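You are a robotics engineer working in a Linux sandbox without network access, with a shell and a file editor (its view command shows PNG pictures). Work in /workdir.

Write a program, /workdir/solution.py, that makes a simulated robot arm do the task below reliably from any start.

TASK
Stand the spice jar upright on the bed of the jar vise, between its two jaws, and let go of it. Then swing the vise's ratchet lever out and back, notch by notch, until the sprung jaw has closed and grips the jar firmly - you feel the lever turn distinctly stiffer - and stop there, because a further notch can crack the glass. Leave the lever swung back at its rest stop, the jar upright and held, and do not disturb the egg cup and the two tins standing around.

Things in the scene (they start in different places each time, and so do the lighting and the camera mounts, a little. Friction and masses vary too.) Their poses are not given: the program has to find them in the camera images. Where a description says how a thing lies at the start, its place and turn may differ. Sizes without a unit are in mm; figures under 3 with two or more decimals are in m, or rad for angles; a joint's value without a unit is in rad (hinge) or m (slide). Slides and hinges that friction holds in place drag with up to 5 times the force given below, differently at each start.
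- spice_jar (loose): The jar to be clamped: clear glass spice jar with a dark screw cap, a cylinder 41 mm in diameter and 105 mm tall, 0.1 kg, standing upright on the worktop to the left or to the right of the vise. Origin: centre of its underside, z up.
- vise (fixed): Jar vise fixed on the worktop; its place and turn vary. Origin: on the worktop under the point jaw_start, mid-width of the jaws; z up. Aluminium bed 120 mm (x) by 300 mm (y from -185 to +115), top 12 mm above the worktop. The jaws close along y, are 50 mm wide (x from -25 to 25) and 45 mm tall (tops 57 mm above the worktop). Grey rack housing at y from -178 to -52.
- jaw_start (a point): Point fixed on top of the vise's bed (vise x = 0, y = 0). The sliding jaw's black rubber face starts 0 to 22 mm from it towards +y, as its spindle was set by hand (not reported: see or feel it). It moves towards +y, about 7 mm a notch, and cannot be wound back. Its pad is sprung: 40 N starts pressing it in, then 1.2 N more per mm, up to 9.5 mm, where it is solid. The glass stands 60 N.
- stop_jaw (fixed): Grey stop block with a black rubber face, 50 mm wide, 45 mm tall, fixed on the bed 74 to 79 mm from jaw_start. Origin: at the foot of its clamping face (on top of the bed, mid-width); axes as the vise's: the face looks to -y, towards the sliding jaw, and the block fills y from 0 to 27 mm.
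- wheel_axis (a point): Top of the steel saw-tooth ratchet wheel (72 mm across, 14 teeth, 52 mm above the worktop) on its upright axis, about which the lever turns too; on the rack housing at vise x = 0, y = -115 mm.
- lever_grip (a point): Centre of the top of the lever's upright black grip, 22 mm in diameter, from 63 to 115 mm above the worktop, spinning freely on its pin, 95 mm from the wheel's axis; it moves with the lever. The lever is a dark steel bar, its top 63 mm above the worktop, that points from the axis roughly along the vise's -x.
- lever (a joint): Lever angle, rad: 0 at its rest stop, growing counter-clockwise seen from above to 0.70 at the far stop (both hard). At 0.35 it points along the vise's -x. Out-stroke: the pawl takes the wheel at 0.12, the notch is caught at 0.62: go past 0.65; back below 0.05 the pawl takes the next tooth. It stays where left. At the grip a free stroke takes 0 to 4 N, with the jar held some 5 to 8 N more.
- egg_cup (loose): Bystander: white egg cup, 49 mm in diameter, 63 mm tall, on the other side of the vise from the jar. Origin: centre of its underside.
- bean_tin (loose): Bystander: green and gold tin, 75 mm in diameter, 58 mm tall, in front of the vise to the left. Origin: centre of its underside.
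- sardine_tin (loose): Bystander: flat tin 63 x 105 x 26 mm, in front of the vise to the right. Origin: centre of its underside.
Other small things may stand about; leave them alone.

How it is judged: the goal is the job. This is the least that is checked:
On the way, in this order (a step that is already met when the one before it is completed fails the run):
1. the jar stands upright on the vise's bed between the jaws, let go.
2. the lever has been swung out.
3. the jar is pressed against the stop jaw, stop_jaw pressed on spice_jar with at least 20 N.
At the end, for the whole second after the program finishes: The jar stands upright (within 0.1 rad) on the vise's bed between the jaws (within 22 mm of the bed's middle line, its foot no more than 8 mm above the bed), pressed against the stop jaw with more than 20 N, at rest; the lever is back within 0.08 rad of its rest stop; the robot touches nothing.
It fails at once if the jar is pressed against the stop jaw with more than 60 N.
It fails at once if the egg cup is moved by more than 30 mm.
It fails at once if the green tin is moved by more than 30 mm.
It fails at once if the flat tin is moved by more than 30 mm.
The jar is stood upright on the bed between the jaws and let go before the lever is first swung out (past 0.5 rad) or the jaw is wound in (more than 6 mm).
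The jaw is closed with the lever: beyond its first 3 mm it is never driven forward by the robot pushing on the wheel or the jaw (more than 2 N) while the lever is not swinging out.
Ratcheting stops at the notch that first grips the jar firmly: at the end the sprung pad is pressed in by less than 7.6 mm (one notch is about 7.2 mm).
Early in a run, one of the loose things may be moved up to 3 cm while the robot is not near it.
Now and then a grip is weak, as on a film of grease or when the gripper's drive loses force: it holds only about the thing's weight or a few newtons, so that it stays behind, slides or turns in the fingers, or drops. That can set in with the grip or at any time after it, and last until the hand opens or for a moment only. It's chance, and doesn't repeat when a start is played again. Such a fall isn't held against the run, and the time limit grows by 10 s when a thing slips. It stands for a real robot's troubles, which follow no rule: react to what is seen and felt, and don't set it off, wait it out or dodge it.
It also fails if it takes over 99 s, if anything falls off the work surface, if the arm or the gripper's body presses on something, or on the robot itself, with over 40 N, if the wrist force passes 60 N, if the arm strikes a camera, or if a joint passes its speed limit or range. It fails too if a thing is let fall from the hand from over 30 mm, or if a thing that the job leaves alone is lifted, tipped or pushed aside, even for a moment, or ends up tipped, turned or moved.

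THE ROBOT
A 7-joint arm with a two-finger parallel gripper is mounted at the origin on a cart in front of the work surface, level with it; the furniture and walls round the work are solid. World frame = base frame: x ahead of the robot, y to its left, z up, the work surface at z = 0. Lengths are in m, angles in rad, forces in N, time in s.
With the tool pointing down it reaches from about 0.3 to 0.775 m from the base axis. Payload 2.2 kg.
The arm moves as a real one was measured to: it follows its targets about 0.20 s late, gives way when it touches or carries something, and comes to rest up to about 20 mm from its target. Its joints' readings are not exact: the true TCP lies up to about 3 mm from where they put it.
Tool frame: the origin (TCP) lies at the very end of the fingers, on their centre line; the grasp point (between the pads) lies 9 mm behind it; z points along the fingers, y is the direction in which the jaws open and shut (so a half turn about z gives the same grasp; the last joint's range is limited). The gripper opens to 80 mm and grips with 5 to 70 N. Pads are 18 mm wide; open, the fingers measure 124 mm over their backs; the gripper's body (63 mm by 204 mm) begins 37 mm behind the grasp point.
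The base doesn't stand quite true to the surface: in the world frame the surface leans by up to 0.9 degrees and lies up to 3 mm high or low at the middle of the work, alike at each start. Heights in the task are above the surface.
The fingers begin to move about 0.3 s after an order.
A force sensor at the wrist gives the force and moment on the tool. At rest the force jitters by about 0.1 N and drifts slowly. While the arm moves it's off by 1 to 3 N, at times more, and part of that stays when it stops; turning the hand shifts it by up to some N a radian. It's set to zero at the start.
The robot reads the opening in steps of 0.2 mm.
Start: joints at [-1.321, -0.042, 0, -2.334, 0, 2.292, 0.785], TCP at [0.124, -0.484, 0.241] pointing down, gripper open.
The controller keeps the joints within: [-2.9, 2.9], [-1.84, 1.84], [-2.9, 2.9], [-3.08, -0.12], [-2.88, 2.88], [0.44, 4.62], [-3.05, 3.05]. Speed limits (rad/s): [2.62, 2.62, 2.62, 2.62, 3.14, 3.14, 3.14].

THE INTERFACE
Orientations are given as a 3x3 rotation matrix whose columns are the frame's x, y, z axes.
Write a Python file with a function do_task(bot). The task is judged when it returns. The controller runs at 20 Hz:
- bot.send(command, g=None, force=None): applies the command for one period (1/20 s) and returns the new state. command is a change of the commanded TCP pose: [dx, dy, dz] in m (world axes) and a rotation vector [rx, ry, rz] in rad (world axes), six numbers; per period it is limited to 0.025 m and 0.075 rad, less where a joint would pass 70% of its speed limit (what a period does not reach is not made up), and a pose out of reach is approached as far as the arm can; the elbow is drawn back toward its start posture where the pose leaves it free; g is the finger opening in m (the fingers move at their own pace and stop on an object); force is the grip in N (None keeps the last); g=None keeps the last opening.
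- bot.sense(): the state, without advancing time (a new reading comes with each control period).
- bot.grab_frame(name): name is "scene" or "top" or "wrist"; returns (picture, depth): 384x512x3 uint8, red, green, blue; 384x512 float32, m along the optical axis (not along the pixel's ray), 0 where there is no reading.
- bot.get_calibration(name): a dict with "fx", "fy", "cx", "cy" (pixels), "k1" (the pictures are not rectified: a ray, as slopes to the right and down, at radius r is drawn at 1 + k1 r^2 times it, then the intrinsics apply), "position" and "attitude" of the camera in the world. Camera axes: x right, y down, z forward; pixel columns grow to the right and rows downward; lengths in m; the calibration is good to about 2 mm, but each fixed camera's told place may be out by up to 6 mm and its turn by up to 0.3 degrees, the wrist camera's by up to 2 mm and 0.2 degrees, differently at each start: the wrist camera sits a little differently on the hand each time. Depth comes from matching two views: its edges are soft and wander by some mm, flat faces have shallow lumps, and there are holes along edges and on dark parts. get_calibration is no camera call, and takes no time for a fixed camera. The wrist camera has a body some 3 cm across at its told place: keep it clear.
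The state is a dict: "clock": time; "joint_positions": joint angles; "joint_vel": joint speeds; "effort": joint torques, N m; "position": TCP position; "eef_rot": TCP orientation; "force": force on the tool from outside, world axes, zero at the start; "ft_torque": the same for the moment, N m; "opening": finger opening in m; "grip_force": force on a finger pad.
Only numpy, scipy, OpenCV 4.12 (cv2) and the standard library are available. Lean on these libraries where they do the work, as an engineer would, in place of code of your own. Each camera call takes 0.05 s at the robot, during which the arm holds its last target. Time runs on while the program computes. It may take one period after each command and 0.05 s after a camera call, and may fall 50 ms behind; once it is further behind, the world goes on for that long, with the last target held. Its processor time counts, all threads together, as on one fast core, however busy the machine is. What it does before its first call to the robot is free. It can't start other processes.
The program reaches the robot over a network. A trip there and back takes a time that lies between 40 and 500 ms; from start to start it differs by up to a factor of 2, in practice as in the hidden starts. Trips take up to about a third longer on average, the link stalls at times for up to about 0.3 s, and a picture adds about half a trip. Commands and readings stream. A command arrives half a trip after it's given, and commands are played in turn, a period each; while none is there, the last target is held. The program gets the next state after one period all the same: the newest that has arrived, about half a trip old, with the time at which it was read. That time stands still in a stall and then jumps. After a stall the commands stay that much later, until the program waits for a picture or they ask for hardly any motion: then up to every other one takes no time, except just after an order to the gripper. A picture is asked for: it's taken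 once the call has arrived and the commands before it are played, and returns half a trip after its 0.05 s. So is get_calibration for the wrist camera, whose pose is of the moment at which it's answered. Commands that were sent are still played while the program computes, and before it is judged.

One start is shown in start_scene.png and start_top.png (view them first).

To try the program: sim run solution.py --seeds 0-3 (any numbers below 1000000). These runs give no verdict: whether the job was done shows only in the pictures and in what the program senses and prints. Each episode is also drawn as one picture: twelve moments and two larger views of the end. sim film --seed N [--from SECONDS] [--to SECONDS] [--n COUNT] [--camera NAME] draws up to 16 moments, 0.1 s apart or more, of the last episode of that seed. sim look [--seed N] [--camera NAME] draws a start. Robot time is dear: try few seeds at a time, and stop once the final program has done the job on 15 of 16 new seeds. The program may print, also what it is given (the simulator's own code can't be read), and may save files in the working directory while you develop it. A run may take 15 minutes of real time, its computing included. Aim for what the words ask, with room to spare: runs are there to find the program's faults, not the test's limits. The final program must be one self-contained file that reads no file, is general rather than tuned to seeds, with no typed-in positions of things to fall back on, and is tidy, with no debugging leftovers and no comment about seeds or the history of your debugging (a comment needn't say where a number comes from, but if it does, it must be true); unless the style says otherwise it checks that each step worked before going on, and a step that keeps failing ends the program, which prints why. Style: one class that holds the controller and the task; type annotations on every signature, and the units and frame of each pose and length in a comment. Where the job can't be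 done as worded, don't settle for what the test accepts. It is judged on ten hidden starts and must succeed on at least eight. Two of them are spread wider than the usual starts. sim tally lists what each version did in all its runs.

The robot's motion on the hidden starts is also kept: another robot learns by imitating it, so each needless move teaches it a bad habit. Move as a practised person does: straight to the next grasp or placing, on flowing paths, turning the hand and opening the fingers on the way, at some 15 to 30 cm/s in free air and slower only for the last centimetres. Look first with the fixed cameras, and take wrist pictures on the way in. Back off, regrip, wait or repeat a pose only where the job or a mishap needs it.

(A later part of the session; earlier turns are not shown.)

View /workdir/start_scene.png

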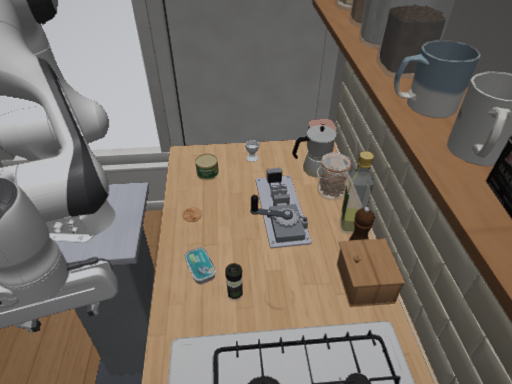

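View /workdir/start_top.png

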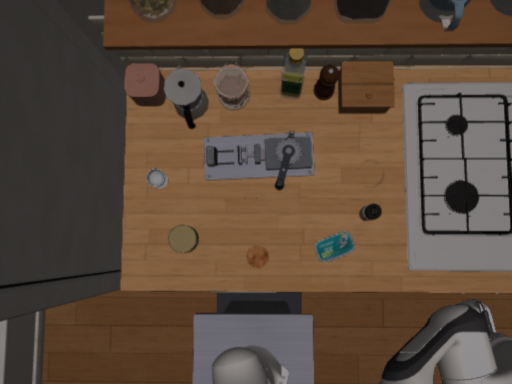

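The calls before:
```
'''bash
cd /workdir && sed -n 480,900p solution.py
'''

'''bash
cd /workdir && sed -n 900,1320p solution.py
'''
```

```text

    def regrip(self, width: float) -> bool:
        """Open the fingers a little and `close_on` the thing, `width` m thick, that they are at."""
        print(f"At {self.state['clock']:.1f} s the grip is weak; gripping anew.")
        self.let_go(min(max(width, self.state["opening"]) + 0.014, 0.08))
        return self.close_on(width)

    def let_go(self, opening: float) -> None:
        """Open the fingers towards `opening` (m) and wait until they are clear of what they held."""
        clear = min(self.state["opening"] + 0.006, opening - 0.002)     # m
        self.held = None
        self.order_fingers(opening)
        self.hold(lambda: self.state["opening"] > clear, 1.5, correct=False)

    # ------------------------------------------------------------------------------- planning

    def hand_balls(self, with_jar: bool = True) -> Array:
        """Spheres (x, y, z, radius in m, tool frame) that cover the hand and the jar it carries."""
        half = (self.opening if self.held is None else 2 * JAR_RADIUS) / 2
        balls = [BODY_BALLS, [(*self.mount[:3, 3], 0.024)],
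                 [(0, side * (half + radius - 0.002), z, radius) for side in (-1, 1)
                  for z, radius in ((-0.008, 0.01), (-0.022, 0.012), (-0.038, 0.014))]]
        if with_jar and self.held is not None:
            axis = np.outer(np.linspace(0.012, JAR_LENGTH - 0.012, 5), [0, 0, 1])
            balls.append(np.column_stack([out_of(self.held, axis), np.full(5, JAR_RADIUS)]))
        return np.vstack(balls)

    def clearance(self, poses: Array, balls: Array) -> Array:
        """Per pose, the room (m) round spheres (m) that are fixed in the frame it is the pose of."""
        centres = out_of(poses, balls[:, :3])
        distances = np.minimum(self.obstacles.query(centres, distance_upper_bound=0.1)[0], 0.1)
        # The worktop's place is known better than that of the things on it.
        return np.min(np.minimum(distances, self.heights(centres) + 0.012) - balls[:, 3], axis=1)

    def postures(self, goals: Array) -> tuple[Array, Array]:
        """Joint angles (rad) that the arm would end up in on moving to each tool pose, and whether
        each of them is reached well within the joints' ranges."""
        joints = np.tile(self.state["joint_positions"], (len(goals), 1))
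        for share in (1 / 8, 1 / 7, 1 / 6, 1 / 5, 1 / 4, 1 / 3, 1 / 2, 1, 1, 1):
            links = link_poses(joints)
            tools = links[:, 6] @ self.flange
            error = twist_between(tools, goals)
            axes, arms = links[:, :, :3, 2], tools[:, None, :3, 3] - links[:, :, :3, 3]
            jacobian = np.concatenate([np.cross(axes, arms), axes], axis=2)
            # The third joint, which swings the elbow out, moves only where the others cannot do it.
            weighted = jacobian * np.array([1, 1, 0.05, 1, 1, 1, 1])[:, None]
            normal = np.swapaxes(jacobian, 1, 2) @ weighted + 1e-4 * np.eye(6)
            joints += (weighted @ np.linalg.solve(normal, share * error[..., None]))[..., 0]
        in_range = np.all((joints > JOINT_LOW + 0.1) & (joints < JOINT_HIGH - 0.1), axis=1)
        return joints, in_range & (np.linalg.norm(error, axis=1) < 0.01) & (joints[:, 3] < -0.7)

    def choose_pose(self, goals: Array, costs: Array, balls: Array, what: str) -> Array:
        """The tool pose among `goals` with the best mix of low cost and room for the arm and for
        `balls` (m, tool frame), both at the pose and on the way down to it, to do `what`."""
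        order = np.argsort(costs)
        best_cost, best = np.inf, None
        for first in range(0, len(order), 24):
            batch = order[first:first + 24]
            if costs[batch[0]] >= best_cost:
                break
            room = self.clearance(goals[batch], balls)
            batch, room = batch[room > 0.002], room[room > 0.002]
            if len(batch) == 0:
                continue
            joints, reachable = self.postures(goals[batch])
            room = np.min([room, self.clearance(goals[batch] @ offset(z=-0.05), balls),
                           self.clearance(link_poses(joints)[:, 4], FOREARM_BALLS)], axis=0)
            totals = costs[batch] + 4 * np.maximum(1 - room / 0.022, 0) ** 2
            totals += 0.15 * np.abs(joints - self.state["joint_positions"])[:, 4:].sum(axis=1)
            totals[~reachable | (room < 0.002)] = np.inf
            if totals.min() < best_cost:
                best_cost, best = totals.min(), goals[batch[totals.argmin()]]
        if best is None:
            raise RuntimeError(f"there is no room for the hand to {what}")
        return best

    def turn_costs(self, goals: Array) -> Array:
        """Cost of the turns (rad) from the target to each tool pose and on to the lever."""
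        return (0.2 * np.linalg.norm(twist_between(self.target, goals)[:, 3:], axis=1)
                + 0.4 * np.linalg.norm(twist_between(self.vise @ POINT_DOWN, goals)[:, 3:], axis=1))

    def choose_grasp(self, jar: Array) -> Array:
        """Tool pose for gripping the jar at the pose `jar`: by the cap, so that it can be set down
        upright, or else, if it has fallen in an awkward place, across its body."""
        grasps = ([(level, lean, 2 * lean ** 2 + extra) for lean in np.arange(-7, 8) * 0.15
                   for level, extra in zip(JAR_GRASP_LEVELS, (0.0, 0.6))]
                  + [(level, side * (np.pi / 2 + lean), 7 + 20 * abs(level - JAR_LENGTH / 2))
                     for level in np.linspace(0.015, 0.09, 7) for side in (-1, 1)
                     for lean in (-0.3, 0, 0.3)])
        spins = np.array([offset(yaw=yaw) for yaw in np.arange(24) * np.pi / 12])
        holds = np.array([offset(z=level, pitch=lean) for level, lean, _ in grasps])
        goals = (jar @ spins[:, None] @ holds @ POINT_DOWN @ offset(z=PAD_DEPTH)).reshape(-1, 4, 4)
        # The hand leans by `tilt` on picking the jar up, and by its lean on setting it down.
        tilt = np.arccos(np.clip(-goals[:, :3, 2] @ self.up, -1, 1))
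        roll = np.abs(goals[:, :3, 1] @ self.up)
        costs = np.tile([cost for _, _, cost in grasps], len(spins)) + 3 * tilt ** 2 + 5 * roll ** 2
        usable = (tilt < 1.1) & (roll < 0.4)
        return self.choose_pose(goals[usable], costs[usable] + self.turn_costs(goals[usable]),
                                self.hand_balls(), "grip the jar")

    def draw_back(self, tool: Array, jar: Array, room: float) -> Array:
        """Shift (m, world axes) back along the tool pose's own axis that leaves the fingertips
        `room` (m) higher than all of the jar at the pose `jar`."""
        ends = self.heights(out_of(jar, np.array([[0, 0, 0], [0, 0, JAR_LENGTH]])))
        top = ends.max() + JAR_RADIUS * np.linalg.norm(np.cross(jar[:3, 2], self.up))
        rise = max(0.0, top + room - self.heights(tool[:3, 3]))
        return tool[:3, 2] * rise / (tool[:3, 2] @ self.up)

    # ----------------------------------------------------------------------------- perception

    def photograph(self, name: str) -> None:
        """Take a picture with the named camera; the methods below work on the last one taken."""
        before = self.state
        self.picture, self.depth = self.bot.grab_frame(name)
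        self.state, self.stalled = self.bot.sense(), False
        # The picture is a little older than the state that comes with it, and the arm may be moving.
        start, end = min(before["clock"], self.state["clock"] - PERIOD), self.state["clock"]
        joints = CubicHermiteSpline(
            [start, end], *([before[key], self.state[key]] for key in ("joint_positions", "joint_vel")))
        taken = max(start, end - PERIOD - self.trip / 2)
        self.pictured_hand = link_poses(joints([taken]))[0, 6] @ self.flange
        if name == "wrist":
            self.camera = self.pictured_hand @ self.mount
        else:
            lens = self.bot.get_calibration(name)
            self.camera = make_pose(lens["attitude"], lens["position"])
        self.rays = self.rays_of[name]
        # Readings on a step in depth float between the near and the far side, so they are dropped.
        depth, window = self.depth, np.ones((3, 3), np.uint8)
        spread = cv2.dilate(depth, window) - cv2.erode(np.where(depth > 0, depth, 9), window)
        stride = 2 if name == "wrist" else 1
        rows, columns = np.nonzero(((depth > 0) & (spread < 0.045 * depth))[::stride, ::stride])
        pixels = rows * stride, columns * stride
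        points = out_of(self.camera, self.rays[pixels] * depth[pixels][:, None])
        ahead = (points[:, 0] > 0.24) & (np.hypot(points[:, 0], points[:, 1]) < 1.0)
        self.points, self.colours = points[ahead], self.picture[pixels][ahead]

    def look(self) -> None:
        """Take a wrist picture, and lay the worktop and the vise on the plane that it shows."""
        self.photograph("wrist")
        flat = self.points[(np.abs(into(self.surveyed, self.points)[:, 2]) < 0.008)
                           & (warmth(self.colours) > self.wood_warmth / 2)]
        if len(flat) < 7000:
            return
        plane = fit_plane(flat)
        if plane[:3, 2] @ self.surveyed[:3, 2] > np.cos(0.025):
            self.surface = plane
            x, y, _ = into(plane, self.vise[:3, 3])
            heading = self.vise[:3, 0] @ plane[:3, :3]
            self.vise = plane @ offset(x, y, yaw=np.arctan2(heading[1], heading[0]))

    def survey(self) -> Array:
        """Find the worktop, the vise and the obstacles with the fixed cameras; return the jar's pose."""
        clouds, planes, delays = [], [], []
        for name in ("scene", "top"):
            start = self.bot.sense()["clock"]
            self.photograph(name)
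            delays.append(self.state["clock"] - start)
            clouds.append(self.points)
            planes.append(fit_plane(self.points[(np.abs(self.points[:, 2]) < 0.03)
                                                & (np.abs(self.points[:, 1]) < 0.35)]))
        self.trip = float(np.clip((min(delays) - PERIOD) / 1.5, 0.04, 0.5))
        self.surface = planes[1]
        self.wood_warmth = np.median(warmth(self.colours[np.abs(self.heights(self.points)) < 0.003]))
        self.search_vise()
        clouds[0] = clouds[0][~self.sees_through(clouds[0], "top")]
        # Each camera's told pose is a little off, so both clouds are laid on one common worktop.
        self.surface = twisted(planes[0], twist_between(*planes) / 2)
        self.surface[2, 3] = np.clip(self.surface[2, 3], -0.003, 0.003)
        self.surveyed, self.vise = self.surface, self.upright_at(self.vise[:3, 3], 0.0)
        clouds = [cloud + np.outer(into(plane, cloud)[:, 2] - self.heights(cloud), self.up)
                  for plane, cloud in zip(planes, clouds)]
        jar = self.search_standing_jar(clouds[1])
        if jar is None:
            jar = self.search_standing_jar(clouds[0])
        if jar is None:
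            raise RuntimeError("neither fixed camera shows the jar")
        # The black knob gives few depth readings, so it is added from its known size.
        knob = [(*self.knob_place(0.0), z) for z in np.linspace(KNOB_FOOT, KNOB_TOP, 9)]
        points = np.vstack([*clouds, out_of(self.vise, np.array(knob))])
        points = points[(self.heights(points) > 0.009) & (points[:, 2] < 0.6)]
        points = points[cylinder_distance(into(jar, points), JAR_RADIUS, JAR_LENGTH) > 0.02]
        cells = np.round(points / 0.006).astype(int) @ np.array([1, 1000, 1_000_000])
        self.scenery = cKDTree(points[np.unique(cells, return_index=True)[1]], balanced_tree=False)
        self.obstacles = self.scenery
        return jar

    def sees_through(self, points: Array, name: str) -> Array:
        """Which world points (m) the last picture, by the named camera, shows to be empty air."""
        local, lens = into(self.camera, points), self.bot.get_calibration(name)
        pixels = local[:, :2] / local[:, 2:] * (lens["fx"], lens["fy"]) + (lens["cx"], lens["cy"])
        column, row = np.clip(pixels.round(), 0, np.flip(PICTURE_SHAPE) - 1).astype(int).T
        # Stray holes are closed; those on dark things stay, and hide what is behind them.
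        nearest = cv2.erode(cv2.medianBlur(self.depth, 3), np.ones((7, 7), np.uint8))
        return nearest[row, column] > local[:, 2] + 0.02

    def search_vise(self) -> None:
        """Find the vise in a picture from above by matching its relief."""
        cell, half = 0.005, 40      # m per cell of the height map; cells from template centre to rim
        local = into(self.surface, self.points)
        local = local[(local[:, 2] < 0.3) & (np.abs(local[:, 1]) < 0.45)]
        corner = local[:, :2].min(axis=0) - half * cell / 2
        cells = np.round((local[:, :2] - corner) / cell).astype(int)
        relief = np.zeros(cells.max(axis=0) + half // 2, np.float32)
        relief[cells[:, 0], cells[:, 1]] = np.clip(local[:, 2], 0, 0.07)
        x, y = np.mgrid[-half:half + 1, -half:half + 1] * cell
        on_bed = bed_distance(np.column_stack([x.ravel(), y.ravel()])).reshape(x.shape)
        template = np.select(
            [np.hypot(x, y - WHEEL_Y) < WHEEL_RADIUS,
             (np.abs(x) < HOUSING_HALF_WIDTH) & (y > HOUSING_ENDS[0]) & (y < HOUSING_ENDS[1]),
             (np.abs(x) < JAW_HALF_WIDTH) & (y > self.stop_face) & (y < self.stop_face + STOP_DEPTH),
             on_bed < 0], [WHEEL_TOP, HOUSING_TOP, JAW_TOP, BED_TOP])
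        best_misfit = np.inf
        for yaw in np.arange(-1.2, 1.21, 0.08):
            turn = cv2.getRotationMatrix2D((half, half), np.degrees(yaw), 1)
            turned, mask = (cv2.warpAffine(image.astype(np.float32), turn, x.shape)
                            for image in (template, on_bed < 0.015))
            misfits = cv2.matchTemplate(relief, turned, cv2.TM_SQDIFF, mask=mask) / mask.sum()
            misfit, _, (column, row), _ = cv2.minMaxLoc(misfits)
            if misfit < best_misfit:
                place = corner + (np.array([row, column]) + half) * cell
                best_misfit, self.vise = misfit, self.surface @ offset(*place, yaw=yaw)
        if best_misfit > 0.018 ** 2 or not self.fit_vise(0.003):
            raise RuntimeError("the top camera does not show the vise")

    def fit_vise(self, tolerance: float = 0.0015) -> bool:
        """Refine the vise's pose from the outline of its grey bed against the worktop, which the
        picture gives to about `tolerance` (m); tell whether enough of the outline is seen."""
        local = into(self.vise, self.points)
        from_rim = bed_distance(local[:, :2])
        worktop = (from_rim > 0.01) & (from_rim < 0.08) & (np.abs(local[:, 2]) < 0.005)
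        bed = (from_rim < -0.005) & (np.abs(local[:, 2] - BED_TOP) < 0.004)
        if min(worktop.sum(), bed.sum()) < 100:
            return False
        between = np.mean([np.median(warmth(self.colours[part])) for part in (worktop, bed)])
        wood = (warmth(cv2.blur(self.picture, (3, 3))) > between).astype(np.uint8)
        edges = cv2.morphologyEx(wood, cv2.MORPH_GRADIENT, np.ones((3, 3), np.uint8)) > 0
        # Judge an edge by the nearest reading round it, so that those of taller things drop out.
        nearest = cv2.erode(np.where(self.depth > 0, self.depth, 9), np.ones((5, 5), np.uint8))
        camera = np.linalg.inv(self.vise) @ self.camera     # pose in the vise frame
        eye, rays = camera[:3, 3], self.rays[edges] @ camera[:3, :3].T
        seen = eye + rays * nearest[edges][:, None]
        rays = thinned(rays[(np.abs(seen[:, 2] - BED_TOP) < 0.012)
                            & (np.abs(bed_distance(seen[:, :2])) < 0.025)], 600)
        if len(rays) < 150:
            return False
        # An outline pixel grazes either the top or the foot of the bed's side.
        grazes = np.vstack([eye + rays * (level - eye[2]) / rays[:, 2:] for level in (0, BED_TOP)])

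        def misfit(x: Array) -> Array:
            moved = into(offset(x[0], x[1], yaw=x[2] / TURN_RADIUS), grazes)
            return np.r_[bed_distance(moved[:, :2]).reshape(2, -1).min(axis=0), 0.1 * x]

        change = np.zeros(3)
        for scale in (0.008, tolerance):
            fit = least_squares(misfit, change, loss="cauchy", f_scale=scale, x_scale=0.01,
                                ftol=1e-4, max_nfev=15)
            change = fit.x
        if np.mean(np.abs(fit.fun) < 2 * tolerance) < 0.5:
            return False
        self.vise = self.vise @ offset(change[0], change[1], yaw=change[2] / TURN_RADIUS)
        return True

    def measure_stop_face(self) -> None:
        """Read the place of the stop jaw's face from a wrist picture, if it shows the jaw."""
        x, y, z = into(self.vise, self.points).T
        face = y[(np.abs(x) < JAW_HALF_WIDTH - 0.003) & (z > 0.025) & (z < JAW_TOP + 0.002)
                 & (y > STOP_FACE_RANGE[0] - 0.004) & (y < STOP_FACE_RANGE[1] + 0.006)]
        if len(face) > 20:
            self.stop_face = min(float(np.percentile(face, 10)), STOP_FACE_RANGE[1])

    def upright_at(self, point: Array, height: float) -> Array:
        """Upright pose, turned like the vise, at `height` (m) over or under a world point (m)."""
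        return make_pose(self.vise[:3, :3], point + self.up * (height - self.heights(point)))

    def on_knob_arc(self, points: Array) -> Array:
        """Which world points (m) lie over or under the arc along which the lever's knob swings."""
        x, y, _ = into(self.vise, points).T
        return (np.abs(np.hypot(x, y - WHEEL_Y) - LEVER_RADIUS) < 0.02) & (x < -0.07)

    def search_standing_jar(self, points: Array) -> Array | None:
        """Pose of the free-standing thing with the jar's height and width in a fixed camera's
        world points (m), or None."""
        heights = self.heights(points)
        best_misfit, best = 0.03, None
        for group in clusters(points[(heights > 0.075) & (heights < 0.3)
                                     & ~self.on_knob_arc(points)], 0.006):
            top = np.percentile(self.heights(group), 90)
            centre, radius = cv2.minEnclosingCircle(group[:, :2].astype(np.float32))
            guess = self.upright_at(np.r_[centre, top], 0.0)
            misfit = 1.5 * abs(top - JAR_LENGTH) + 2 * abs(radius - JAR_RADIUS - 0.002)
            if misfit < best_misfit and np.hypot(*centre) < 0.82:
                best_misfit, best = misfit, guess
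        return best

    def off_hand(self) -> Array:
        """Which of the picture's points do not belong to the gripper."""
        x, y, z = into(self.pictured_hand, self.points).T
        fingers = (np.abs(x) < 0.018) & (np.abs(y) > self.state["opening"] / 2 - 0.005) & (z < 0.008)
        return ~((np.abs(x) < 0.06) & (np.abs(y) < 0.115) & (fingers | (z < -0.038)))

    def new_things(self, around: Array | None = None) -> list[Array]:
        """Groups of the picture's points (m, world) that are not part of the scenery, the largest
        first. With `around`, only those near a jar at that pose."""
        heights = self.heights(self.points)
        searched = (heights > 0.012) & (heights < 0.135) & self.off_hand()
        if around is not None:
            searched &= cylinder_distance(into(around, self.points), JAR_RADIUS, JAR_LENGTH) < 0.06
        sample = thinned(self.points[searched], 6000)
        distances = self.scenery.query(sample, distance_upper_bound=0.016)[0]
        return clusters(sample[distances > 0.016], 0.012)

    def spot_jar(self, around: Array | None = None) -> Array | None:
        """Pose of the jar, standing or fallen, among the `new_things` in a wrist picture, or None."""
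        for group in self.new_things(around)[:5]:
            tall = self.heights(group)
            top = np.percentile(tall, 95)
            if JAR_LENGTH - 0.01 < top < JAR_LENGTH + BED_TOP + 0.01:
                guess = self.upright_at(group[tall > top - 0.008].mean(axis=0), top - JAR_LENGTH)
                jar, share = fit_cylinder(group, guess, JAR_RADIUS, JAR_LENGTH, False)
                if share > 0.7:
                    return jar
            jar = self.fit_fallen_jar(group)
            if jar is not None:
                return jar
        return None

    def fit_fallen_jar(self, group: Array) -> Array | None:
        """Pose of the jar if `group` (m, world; of the picture's points) is the jar lying or
        leaning, else None."""
        axis = np.linalg.svd(group - group.mean(axis=0), full_matrices=False)[2][0]
        along = (group - group.mean(axis=0)) @ axis
        if not 0.045 < np.ptp(along) < JAR_LENGTH + 0.03:
            return None
        turn = Rotation.align_vectors([axis, self.up], [[0, 0, 1], [1, 0, 0]], [np.inf, 1])[0]
        guess = make_pose(turn.as_matrix(), group.mean(axis=0)) @ offset(
            x=-0.7 * JAR_RADIUS, z=(along.min() + along.max() - JAR_LENGTH) / 2)
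        jar, share = fit_cylinder(group, guess, JAR_RADIUS, JAR_LENGTH, True)
        # Part of it may lie too close to the scenery to count as new, so follow it to its ends.
        x, y, z = into(jar, self.points).T
        sides = clusters(self.points[(np.abs(np.hypot(x, y) - JAR_RADIUS) < 0.003) & (x > 0.008)
                                     & (np.abs(z - JAR_LENGTH / 2) < JAR_LENGTH)], 0.005)
        if share < 0.7 or not sides:
            return None
        low, high = np.percentile(into(jar, sides[0])[:, 2], [1, 99])
        if abs(high - low - JAR_LENGTH) > 0.02:
            return None
        jar = fit_cylinder(sides[0], jar @ offset(z=(low + high - JAR_LENGTH) / 2), JAR_RADIUS,
                           JAR_LENGTH, True)[0]
        local = into(jar, self.points)
        on_jar = cylinder_distance(local, JAR_RADIUS, JAR_LENGTH) < 0.003
        ends = [self.colours[on_jar & (np.abs(local[:, 2] - z) < 0.009)]
                for z in (0.012, JAR_LENGTH - 0.012)]
        if min(map(len, ends)) < 5:
            return None
        # The cap is the darker end.
        return jar if ends[1].mean() < ends[0].mean() else jar @ offset(z=JAR_LENGTH) @ POINT_DOWN

    def watch_jar(self) -> Array | None:
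        """Pose of the jar once the wrist camera shows it at rest; None if it is out of sight."""
        last, misses = None, 0
        for _ in range(25):
            self.look()
            jar = self.spot_jar()
            if jar is None:
                misses += 1
                if misses == 3:
                    break
            elif jar[:3, 2] @ self.up > 0.99 or (
                    last is not None and np.linalg.norm(jar[:3, 3] - last[:3, 3]) < 0.004):
                return jar
            last = jar
            self.hold(lambda: False, 0.15)
        return last

    def renew_obstacles(self, jar: Array) -> None:
        """Round the jar at the pose `jar`, go by the last wrist picture for what is in the way: it
        is more exact than the fixed cameras."""
        fresh = self.points[self.off_hand() & (self.heights(self.points) > 0.007)]
        away = cylinder_distance(into(jar, fresh), JAR_RADIUS, JAR_LENGTH)
        known = self.scenery.data
        kept = ((cylinder_distance(into(jar, known), JAR_RADIUS, JAR_LENGTH) > 0.05)
                | (self.heights(known) > 0.08))
        self.obstacles = cKDTree(np.vstack([fresh[(away > 0.007) & (away < 0.06)], known[kept]]))

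    def measure_held_jar(self) -> bool:
        """Update from a wrist picture where the jar sits in the hand; tell whether it is there."""
        local = into(self.pictured_hand, self.points)
        on_jar = local[(np.abs(local[:, 1]) < JAR_RADIUS - 0.004) & (local[:, 2] > -0.036)
                       & (np.linalg.norm(local, axis=1) < JAR_LENGTH)
                       & (self.heights(self.points) > JAW_TOP + 0.012)]
        if len(on_jar) < 200:
            return False
        best_share = 0.5
        for swing in (0.0, 0.4, -0.4, 0.8, -0.8):   # rad that it may have turned between the pads
            guess = offset(z=-PAD_DEPTH, pitch=swing) @ offset(z=PAD_DEPTH) @ self.held
            held, share = fit_cylinder(on_jar, guess, JAR_RADIUS, JAR_LENGTH, True)
            if share > best_share:
                best_share, best = share, held
            if share > 0.85:
                break
        if best_share > 0.5:
            self.held = best
        return True

    def stands_in_vise(self, jar: Array) -> bool:
        """Whether the jar at the pose `jar` is upright on the bed between the jaws."""
        x, y, z = into(self.vise, jar[:3, 3])
        return bool(jar[:3, 2] @ self.up > np.cos(0.1) and abs(x) < 0.014
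                    and JAR_RADIUS - 0.005 < y < self.stop_face and abs(z - BED_TOP) < 0.008)

    def sees_jar_in_vise(self) -> bool:
        """Whether a wrist picture shows the jar standing between the jaws."""
        local = into(self.seat(), self.points)
        near = self.points[(np.hypot(local[:, 0], local[:, 1]) < 0.045) & self.off_hand()
                           & (local[:, 2] > JAW_TOP - BED_TOP + 0.008) & (local[:, 2] < 0.115)]
        if len(near) < 60:
            return False
        jar, share = fit_cylinder(near, self.seat(), JAR_RADIUS, JAR_LENGTH, True)
        return share > 0.7 and self.stands_in_vise(jar)
```

```text

    def spot_knob(self) -> Array | None:
        """Place (m, vise frame) of the foot of the lever's knob in a wrist picture, or None."""
        local = into(self.vise, self.points[self.off_hand() & self.on_knob_arc(self.points)])
        knob = local[(local[:, 2] > KNOB_FOOT + 0.012) & (local[:, 2] < KNOB_TOP + 0.006)]
        if len(knob) < 30:
            return None
        guess = offset(*np.median(knob[:, :2], axis=0), KNOB_FOOT)
        foot, share = fit_cylinder(knob, guess, KNOB_RADIUS, KNOB_TOP - KNOB_FOOT, False)
        return foot[:3, 3] if share > 0.7 else None

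    # -------------------------------------------------------------------------------- the jar

    def seat(self) -> Array:
        """Pose for the jar on the bed: close to the stop jaw, with room to lower it."""
        return self.vise @ offset(y=self.stop_face - JAR_RADIUS - 0.0055, z=BED_TOP)

    def pick_jar(self, jar: Array) -> bool:
        """Grip the jar, which was last seen at the pose `jar`; tell whether it is in the hand."""
        self.order_fingers(JAR_OPENING)
        grasp = self.choose_grasp(jar)
        if not self.travel(shifted(grasp, self.draw_back(grasp, jar, 0.02)), np.zeros(3)):
            return False
        self.look()
        seen = self.spot_jar(jar)
        if seen is None:
            return False
        planned, turn = grasp, Rotation.align_vectors([seen[:3, 2]], [jar[:3, 2]])[0]
        grasp = twisted(jar, np.r_[seen[:3, 3] - jar[:3, 3], turn.as_rotvec()]) @ (
            np.linalg.inv(jar) @ planned)
        before, after = self.clearance(np.array([planned, grasp]), self.hand_balls())
        if turn.magnitude() > 0.2 or after < min(0.015, before - 0.005):
            grasp = self.choose_grasp(seen)
        if not self.grip(grasp, 2 * JAR_RADIUS):
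            return False
        # In the hand the jar lies across the pads and midway between them.
        foot, axis = into(self.hand, seen[:3, 3]), seen[:3, 2] @ self.state["eef_rot"]
        self.held = offset(foot[0], 0, foot[2], pitch=np.arctan2(-axis[0], -axis[2])) @ POINT_DOWN
        return True

    def choose_stance(self) -> Array:
        """Jar pose in the seat's frame: the turn about its axis that suits the hand holding it."""
        spins = np.array([offset(yaw=yaw) for yaw in np.arange(24) * np.pi / 12])
        goals = self.seat() @ spins @ np.linalg.inv(self.held)
        goal = self.choose_pose(goals, self.turn_costs(goals), self.hand_balls(False),
                                "set the jar down")
        return np.linalg.inv(self.seat()) @ goal @ self.held

    def place_jar(self) -> bool:
        """Carry the jar to the vise, stand it between the jaws and let go. False if it is lost."""
        origin, planned = self.target, self.held    # tool pose at the pick; jar in the tool frame

        def weak_at_origin() -> bool:
            moved = np.linalg.norm(self.target[:2, 3] - origin[:2, 3])      # m
            return self.grip_is_weak() and bool(moved < 0.02)

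        for _ in range(ATTEMPTS):
            stance = self.choose_stance()
            hover = self.seat() @ offset(z=JAW_TOP - BED_TOP + 0.022) @ stance
            # Lift it over any low thing, even one that has been moved since it was seen.
            lift = max(0.02, 0.08 - self.heights((self.target @ self.held)[:3, 3]))     # m
            arrived = self.travel(hover @ np.linalg.inv(self.held), lift * self.up, weak_at_origin)
            if not arrived and weak_at_origin():
                if not (self.put_back(origin) and self.regrip(2 * JAR_RADIUS)):
                    return False
                self.held = planned
                continue
            if arrived:
                self.hold(lambda: self.within(0.008), 0.4)
                self.look()
            planned = self.held
            if self.jar_lost() or (arrived and not self.measure_held_jar()):
                return False
            turned = np.linalg.norm(twist_between(planned, self.held)[3:]) > 0.12
            if arrived and not turned and self.fit_vise():
                self.measure_stop_face()
                if self.set_down(self.seat() @ stance @ np.linalg.inv(self.held)):
                    self.let_go(KNOB_OPENING)
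                    return True
                if self.jar_lost():
                    return False
            print("The jar could not be lowered between the jaws yet; lining it up again.")
        raise RuntimeError("the jar cannot be lowered between the jaws")

    def put_back(self, origin: Array) -> bool:
        """Lower a weakly held jar to where it was picked, at the tool pose `origin`. False if it
        has slid out of the fingers."""
        # The hand is still rising, and may yet slide off a jar that has stayed behind.
        if self.hold(lambda: not self.has(2 * JAR_RADIUS), 0.45):
            return False
        if not self.set_down(origin) and not self.jar_lost():
            raise RuntimeError("something is in the way of putting the jar back")
        return not self.jar_lost()

    def set_down(self, goal: Array) -> bool:
        """Lower the jar until it is felt on the bed, as it should be at the tool pose `goal`."""
        def above() -> float:
            return float((self.state["position"] - goal[:3, 3]) @ self.up)     # m

        creep = 0.025       # m/s
        if self.reach_down(shifted(goal, 0.004 * self.up), -self.up, self.vise[:3, 1], 0.003, creep):
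            carrying = np.median(np.array(self.forces) @ self.up)      # N
            for depth in np.arange(-0.003, 0.015, creep * PERIOD):     # m below the goal
                self.step(shifted(goal, -depth * self.up))
                push = self.state["force"] @ self.up - carrying
                if self.jar_lost() or above() < -0.002 or push > (2 if above() < 0.004 else 7):
                    break
            # Take back the part of the way down that the arm has not made yet.
            self.target = shifted(self.target, 0.004 * self.up)
        # A jar that has slid in the fingers meets the bed early; the jaws' tops are higher still.
        return not self.jar_lost() and above() < 0.022

    def lay_jar_in_the_open(self) -> None:
        """Lay the jar, gripped across its body, where there is room to grip it by the cap."""
        self.obstacles = self.scenery
        places = [(reach * np.cos(bearing), reach * np.sin(bearing), 0)     # m, world
                  for reach in np.arange(0.4, 0.61, 0.04) for bearing in np.arange(-0.7, 0.71, 0.1)]
        lying = np.array([offset(yaw=yaw, pitch=-np.pi / 2) for yaw in np.arange(8) * np.pi / 4])
        jars = np.concatenate([self.upright_at(np.array(place), JAR_RADIUS) @ lying
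                               for place in places]) @ offset(z=-JAR_LENGTH / 2)
        side = -np.sign(self.held[2, 0])    # the hand is on this side of the jar, along jar x
        goals = jars @ offset(yaw=0 if side > 0 else np.pi) @ np.linalg.inv(self.held)
        # Leave room, too, for the hand as it will come back, leaning over the cap.
        regrasp = self.held @ offset(z=JAR_GRASP_LEVELS[0], pitch=side * 0.75) @ POINT_DOWN
        later = self.hand_balls(False) + (0, 0, 0, 0.005)
        later[:, :3] = out_of(regrasp, later[:, :3])
        moves = twist_between(self.target, goals)
        costs = 3 * np.linalg.norm(moves[:, :3], axis=1) + 0.3 * np.linalg.norm(moves[:, 3:], axis=1)
        goal = self.choose_pose(goals, costs, np.vstack([self.hand_balls(), later]),
                                "lay the jar down")
        if self.travel(shifted(goal, 0.05 * self.up), 0.08 * self.up):
            if not self.set_down(goal) and not self.jar_lost():
                raise RuntimeError("something is in the way of laying the jar down")
            self.let_go(JAR_OPENING)
        elif not self.jar_lost():
            raise RuntimeError("the hand bumped into something while it moved the fallen jar")

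    def search_lost_jar(self) -> Array:
        """After a mishap, open the hand, raise it and return the pose of the jar."""
        self.held = None
        self.order_fingers(JAR_OPENING)
        rise = max(0.0, BED_TOP + JAR_LENGTH + 0.02 - self.heights(self.target[:3, 3]))     # m
        self.follow(self.path_poses([], shifted(self.target, rise * self.up)), FREE_SPEED,
                    self.bumped)
        self.hold(lambda: self.state["opening"] > JAR_OPENING / 2, 1.0)
        self.obstacles = self.scenery
        visited = np.empty((0, 3))      # m, world: things that turned out not to be the jar
        for _ in range(ATTEMPTS + 1):
            jar = self.watch_jar()
            if jar is not None:
                self.renew_obstacles(jar)
                return jar
            places = [group.mean(axis=0) for group in self.new_things() if len(group) > 100]
            for name in ("top", "scene"):
                self.photograph(name)
                places += [group.mean(axis=0) for group in self.new_things() if len(group) > 40]
            places = [place for place in places if np.hypot(*place[:2]) < 0.85
                      and np.all(np.linalg.norm(visited - place, axis=1) > 0.04)]
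            if places:
                visited = np.vstack([visited, places[0]])
            self.travel(self.lookout(places[0]) if places else self.home, np.zeros(3))
        raise RuntimeError("the jar got away and no camera shows it")

    def lookout(self, place: Array) -> Array:
        """Tool pose from which the wrist camera has a good view of a world point (m)."""
        inward = self.vise[:3, 3] - place
        inward /= max(np.linalg.norm(inward), 0.1)
        shifts = np.repeat([0.0, 0.05, 0.1, 0.15], 12)      # m towards the vise
        goals = np.array([self.upright_at(place + shift * inward, 0.19)
                          @ offset(yaw=index * np.pi / 6) @ POINT_DOWN
                          for index, shift in enumerate(shifts)])
        return self.choose_pose(goals, self.turn_costs(goals) + 10 * shifts, self.hand_balls(),
                                "look for the jar")

    # ------------------------------------------------------------------------------ the lever

    def knob_grasp(self, x: float, y: float) -> Array:
        """Tool pose that grips the knob at x, y (m, vise frame), closing along the stroke."""
        return self.vise @ offset(x, y, KNOB_GRASP_LEVEL - PAD_DEPTH) @ POINT_DOWN

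    @staticmethod
    def knob_place(angle: float) -> Array:
        """x, y (m, vise frame) of the knob at a lever angle (rad)."""
        return np.array([-LEVER_RADIUS * np.cos(angle - MID_ANGLE),
                         WHEEL_Y - LEVER_RADIUS * np.sin(angle - MID_ANGLE)])

    @staticmethod
    def lever_angle(y: float) -> float:
        """Lever angle (rad) that puts the knob at y (m, vise frame)."""
        return MID_ANGLE + float(np.arcsin(np.clip((WHEEL_Y - y) / LEVER_RADIUS, -0.9, 0.9)))

    def look_at_lever(self, angle: float, lift_off: Array) -> None:
        """Take the hand over the knob, expected at the lever angle `angle` (rad), setting out with
        the shift `lift_off` (m, world axes), and take a wrist picture."""
        lookout = self.knob_grasp(*self.knob_place(angle)) @ offset(z=-0.06)
        for _ in range(ATTEMPTS):
            if self.travel(lookout, lift_off):
                self.look()
                return
            lift_off = 0.03 * self.up
        raise RuntimeError("the hand keeps bumping into something on its way over the lever")

    def take_lever(self) -> None:
        """Grip the knob that the last wrist picture shows; look again if that fails."""
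        angle = 0.0
        for _ in range(ATTEMPTS):
            knob = self.spot_knob()
            if knob is not None:
                angle = self.lever_angle(knob[1])
                self.order_fingers(KNOB_OPENING)
                if self.grip(self.knob_grasp(*knob[:2]), 2 * KNOB_RADIUS):
                    return
            print("The lever's grip was missed; trying again.")
            self.leave_lever(angle)
        raise RuntimeError("the lever's grip cannot be taken")

    def retake_lever(self, angle: float) -> None:
        """Grip the knob anew after a slip at about the lever angle `angle` (rad): on the spot if it
        is still between the pads."""
        self.give_way()
        self.stroke_velocity = 0.0
        if self.state["opening"] < 2 * KNOB_RADIUS - 0.002 or not self.regrip(2 * KNOB_RADIUS):
            print(f"The lever's grip slid out of the fingers at {angle:.2f} rad; taking it again.")
            self.leave_lever(angle)
            self.take_lever()

    def leave_lever(self, angle: float) -> None:
        """Let go of the knob, which is at about the lever angle `angle` (rad), rise over it and
        take a wrist picture."""
        self.order_fingers(KNOB_OPENING)
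        self.give_way()
        self.stroke_velocity = 0.0
        self.let_go(KNOB_OPENING)
        self.look_at_lever(angle, max(0.0, 0.14 - self.heights(self.target[:3, 3])) * self.up)

    def feel_lever(self) -> tuple[float, float]:
        """Angle (rad) of the gripped lever, and the force (N) at the knob against swinging out."""
        pads = into(self.vise, out_of(self.hand, np.array([[0, 0, -PAD_DEPTH]])))[0]
        # Fingers that are forced apart leave the knob behind, on the side from which it pushes.
        push = (self.state["force"] - self.force_zero) @ self.vise[:3, 1]
        slack = max(0.0, self.state["opening"] - 2 * KNOB_RADIUS) / 2
        angle = self.lever_angle(pads[1] + np.sign(push) * slack) - self.angle_error
        outward = self.vise[:3, :2] @ (np.sin(angle - MID_ANGLE), -np.cos(angle - MID_ANGLE))
        return angle, float((self.force_zero - self.state["force"]) @ outward)

    def swing(self, goal: float, done: Callable[[float, float], bool]) -> None:
        """Swing the lever towards the stop at the angle `goal` (rad) until `done(angle, force)`,
        which gets what `feel_lever` gives. If the knob slips, grip it anew and go on."""
        heading = 1.0 if goal < MID_ANGLE else -1.0     # along vise y
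        slips, deadline = 0, self.state["clock"] + 10   # s
        while True:
            angle, force = self.feel_lever()
            if self.grip_is_weak() or not self.has(2 * KNOB_RADIUS):
                slips += 1
                if slips >= ATTEMPTS:
                    raise RuntimeError("the lever's grip keeps slipping from the fingers")
                self.retake_lever(angle)
                deadline = self.state["clock"] + 10
                continue
            if not self.stalled and done(angle, force):
                return
            if abs(force) > 38 or self.state["clock"] > deadline:
                self.leave_lever(angle)
                raise RuntimeError(f"the lever is stuck at {angle:.2f} rad, with {force:.0f} N")
            # Push along the fingers' closing direction only, and keep to the knob's arc across it.
            # The knob ends up short of the target by as much as the arm gives under the force.
            y = into(self.vise, self.target[:3, 3])[1]
            bound_for = y - heading * max(0.0, -heading * force) / ARM_STIFFNESS
            left = heading * (self.knob_place(goal + self.angle_error)[1] - bound_for)
            wanted = heading * np.clip(left / 0.25, STROKE_END_SPEED, STROKE_SPEED)
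            self.stroke_velocity += np.clip(wanted - self.stroke_velocity,
                                            -ACCELERATION * PERIOD, ACCELERATION * PERIOD)
            soon = self.knob_place(angle)[1] + 0.6 * self.pending()[:3] @ self.vise[:3, 1]
            x = self.knob_place(np.clip(self.lever_angle(soon), 0, FAR_ANGLE))[0]
            self.step(self.knob_grasp(x, y + self.stroke_velocity * PERIOD), correct=False)

    def swing_back(self) -> tuple[float, bool]:
        """Swing the lever back to its rest stop. Return the force (N, as `feel_lever` gives it) of
        the free part of the way, and False if the pad's spring clearly did not push it back first."""
        felt: list[tuple[float, float]] = []

        def at_rest(angle: float, force: float) -> bool:
            felt.append((angle, force))
            return angle < 0.02

        self.swing(0.0, at_rest)
        angles, forces = np.array(felt).T
        caught = SETTLE_ANGLE if angles.max() > SETTLE_ANGLE else PAWL_ANGLE
        free_force = float(np.median(forces[angles < caught - 0.04]))
        pushed = forces[(angles > caught + 0.035) & (angles < angles.max() - 0.012)]
        return free_force, len(pushed) == 0 or bool(np.median(pushed) > free_force + JAR_LOAD / 2)

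    def first_stroke(self) -> float:
        """Swing the lever out against its far stop, which tells its angle exactly. The jaw cannot
        reach the jar yet, so return the force (N) that a free stroke takes."""
        felt: list[tuple[float, float]] = []

        def free_force() -> float:
            return float(np.median([force for angle, force in felt if 0.15 < angle < 0.59]))

        def at_stop(angle: float, force: float) -> bool:
            felt.append((angle, force))
            return (angle > 0.59 and len(felt) > 3 and angle - felt[-3][0] < 0.008
                    and min(force, felt[-2][1]) > free_force() + 2.5)

        self.swing(FAR_ANGLE, at_stop)
        angle, force = felt[-1]
        self.angle_error = angle - LEVER_GIVE * (force - free_force()) - FAR_ANGLE
        if abs(self.angle_error) > 0.11:
            raise RuntimeError("the lever stopped where its far stop cannot be")
        return free_force()

    @staticmethod
    def stiff_from(felt: Array, free_force: float) -> float:
        """Angle (rad) at which the lever turned stiff, inf if it did not, from rows of angle (rad)
        and force (N) along an out-stroke that would take `free_force` (N) if it were free."""
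        angles, forces = felt.T
        onsets = np.r_[np.inf, np.arange(0.1, 0.69, 0.002)]
        loads = JAR_LOAD * np.clip((angles - onsets[:, None]) / JAR_LOAD_RISE + 0.5, 0, 1)
        # The force reading may have drifted a little since the stroke before.
        drifts = np.clip(np.median(forces - free_force - loads, axis=1), -1.5, 1.5)
        misfits = np.abs(forces - free_force - loads - drifts[:, None]).sum(axis=1)
        return float(np.mean(onsets[misfits < misfits.min() + 1e-6]))

    def next_stroke(self, free_force: float, jar_touched: bool) -> float:
        """Swing the lever out for one more notch and return what `stiff_from` makes of it.
        `jar_touched` tells that the jaw met the jar at the very end of the stroke before."""
        felt: list[tuple[float, float]] = []

        def done(angle: float, force: float) -> bool:
            if angle > FAR_ANGLE - 0.02:
                return True
            if angle > PAWL_ANGLE and (not felt or angle > felt[-1][0]):
                felt.append((angle, force))
            # Stiff from the outset, unannounced: the jar is held already, so no further notch.
            return (not jar_touched and 0.2 < angle < 0.45
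                    and self.stiff_from(np.array(felt), free_force) < PAWL_ANGLE + 0.07
                    and force > free_force + 0.7 * JAR_LOAD)

        self.swing(FAR_ANGLE, done)
        return self.stiff_from(np.array(felt), free_force)

    def ratchet(self) -> None:
        """Work the gripped lever until a notch grips the jar, and leave it at its rest stop."""
        self.force_zero = self.force_at_outset
        free_force, onset = self.first_stroke(), np.inf
        drag = free_force - self.swing_back()[0]    # N between a free stroke out and one back
        for notch in range(2, MOST_NOTCHES + 1):
            onset = self.next_stroke(free_force, FIRM_ANGLE <= onset < FAR_ANGLE)
            back_force, sprung = self.swing_back()
            print(f"Notch {notch}: " + (f"stiff from {onset:.3f} rad." if onset < FAR_ANGLE
                                        else "free."))
            if onset < FIRM_ANGLE and sprung:
                return
            free_force = back_force + drag
        self.leave_lever(0.0)
        raise RuntimeError("the jaw should have reached the jar, but the lever never turned stiff")

    # ------------------------------------------------------------------------------- the task

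    def load_vise(self, jar: Array) -> None:
        """Get the jar, seen at the pose `jar`, to stand in the vise. End with the wrist picture
        from over the lever that shows it there."""
        for _ in range(ATTEMPTS + 2):
            in_place = self.stands_in_vise(jar)
            picked = not in_place and self.pick_jar(jar)
            if picked and self.held[2, 2] > -0.4:   # gripped across its body
                print("The fallen jar cannot be righted where it lies; moving it into the open.")
                self.lay_jar_in_the_open()
            elif in_place or (picked and self.place_jar()):
                self.look_at_lever(0.0, self.draw_back(self.target, self.seat(), 0.03))
                self.fit_vise()
                if in_place or self.sees_jar_in_vise():
                    return
            print(f"At {self.state['clock']:.1f} s the jar is not in the vise; looking for it.")
            jar = self.search_lost_jar()
        raise RuntimeError("the jar could not be stood in the vise")

    def finish(self) -> None:
        """Let go of the lever, and check that it is at rest and that the jar still stands."""
        for _ in range(ATTEMPTS):
            self.leave_lever(0.0)
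            knob = self.spot_knob()
            if knob is None:
                continue
            angle = self.lever_angle(knob[1]) - self.angle_error
            if angle < 0.06:
                if not self.sees_jar_in_vise():
                    raise RuntimeError("the jar is no longer seen upright between the jaws")
                print(f"The jar is clamped; the lever rests at {angle:.3f} rad.")
                return
            self.take_lever()
            self.swing_back()
        raise RuntimeError("the lever is not seen at its rest stop")

    def run(self) -> None:
        """Do the whole job."""
        self.load_vise(self.survey())
        self.take_lever()
        self.ratchet()
        self.finish()


def do_task(bot: Any) -> None:
    """Clamp the spice jar in the vise; if a step keeps failing, stop and print why."""
    try:
        JarClamper(bot).run()
    except RuntimeError as failure:
        print(f"Stopped: {failure}.")
```

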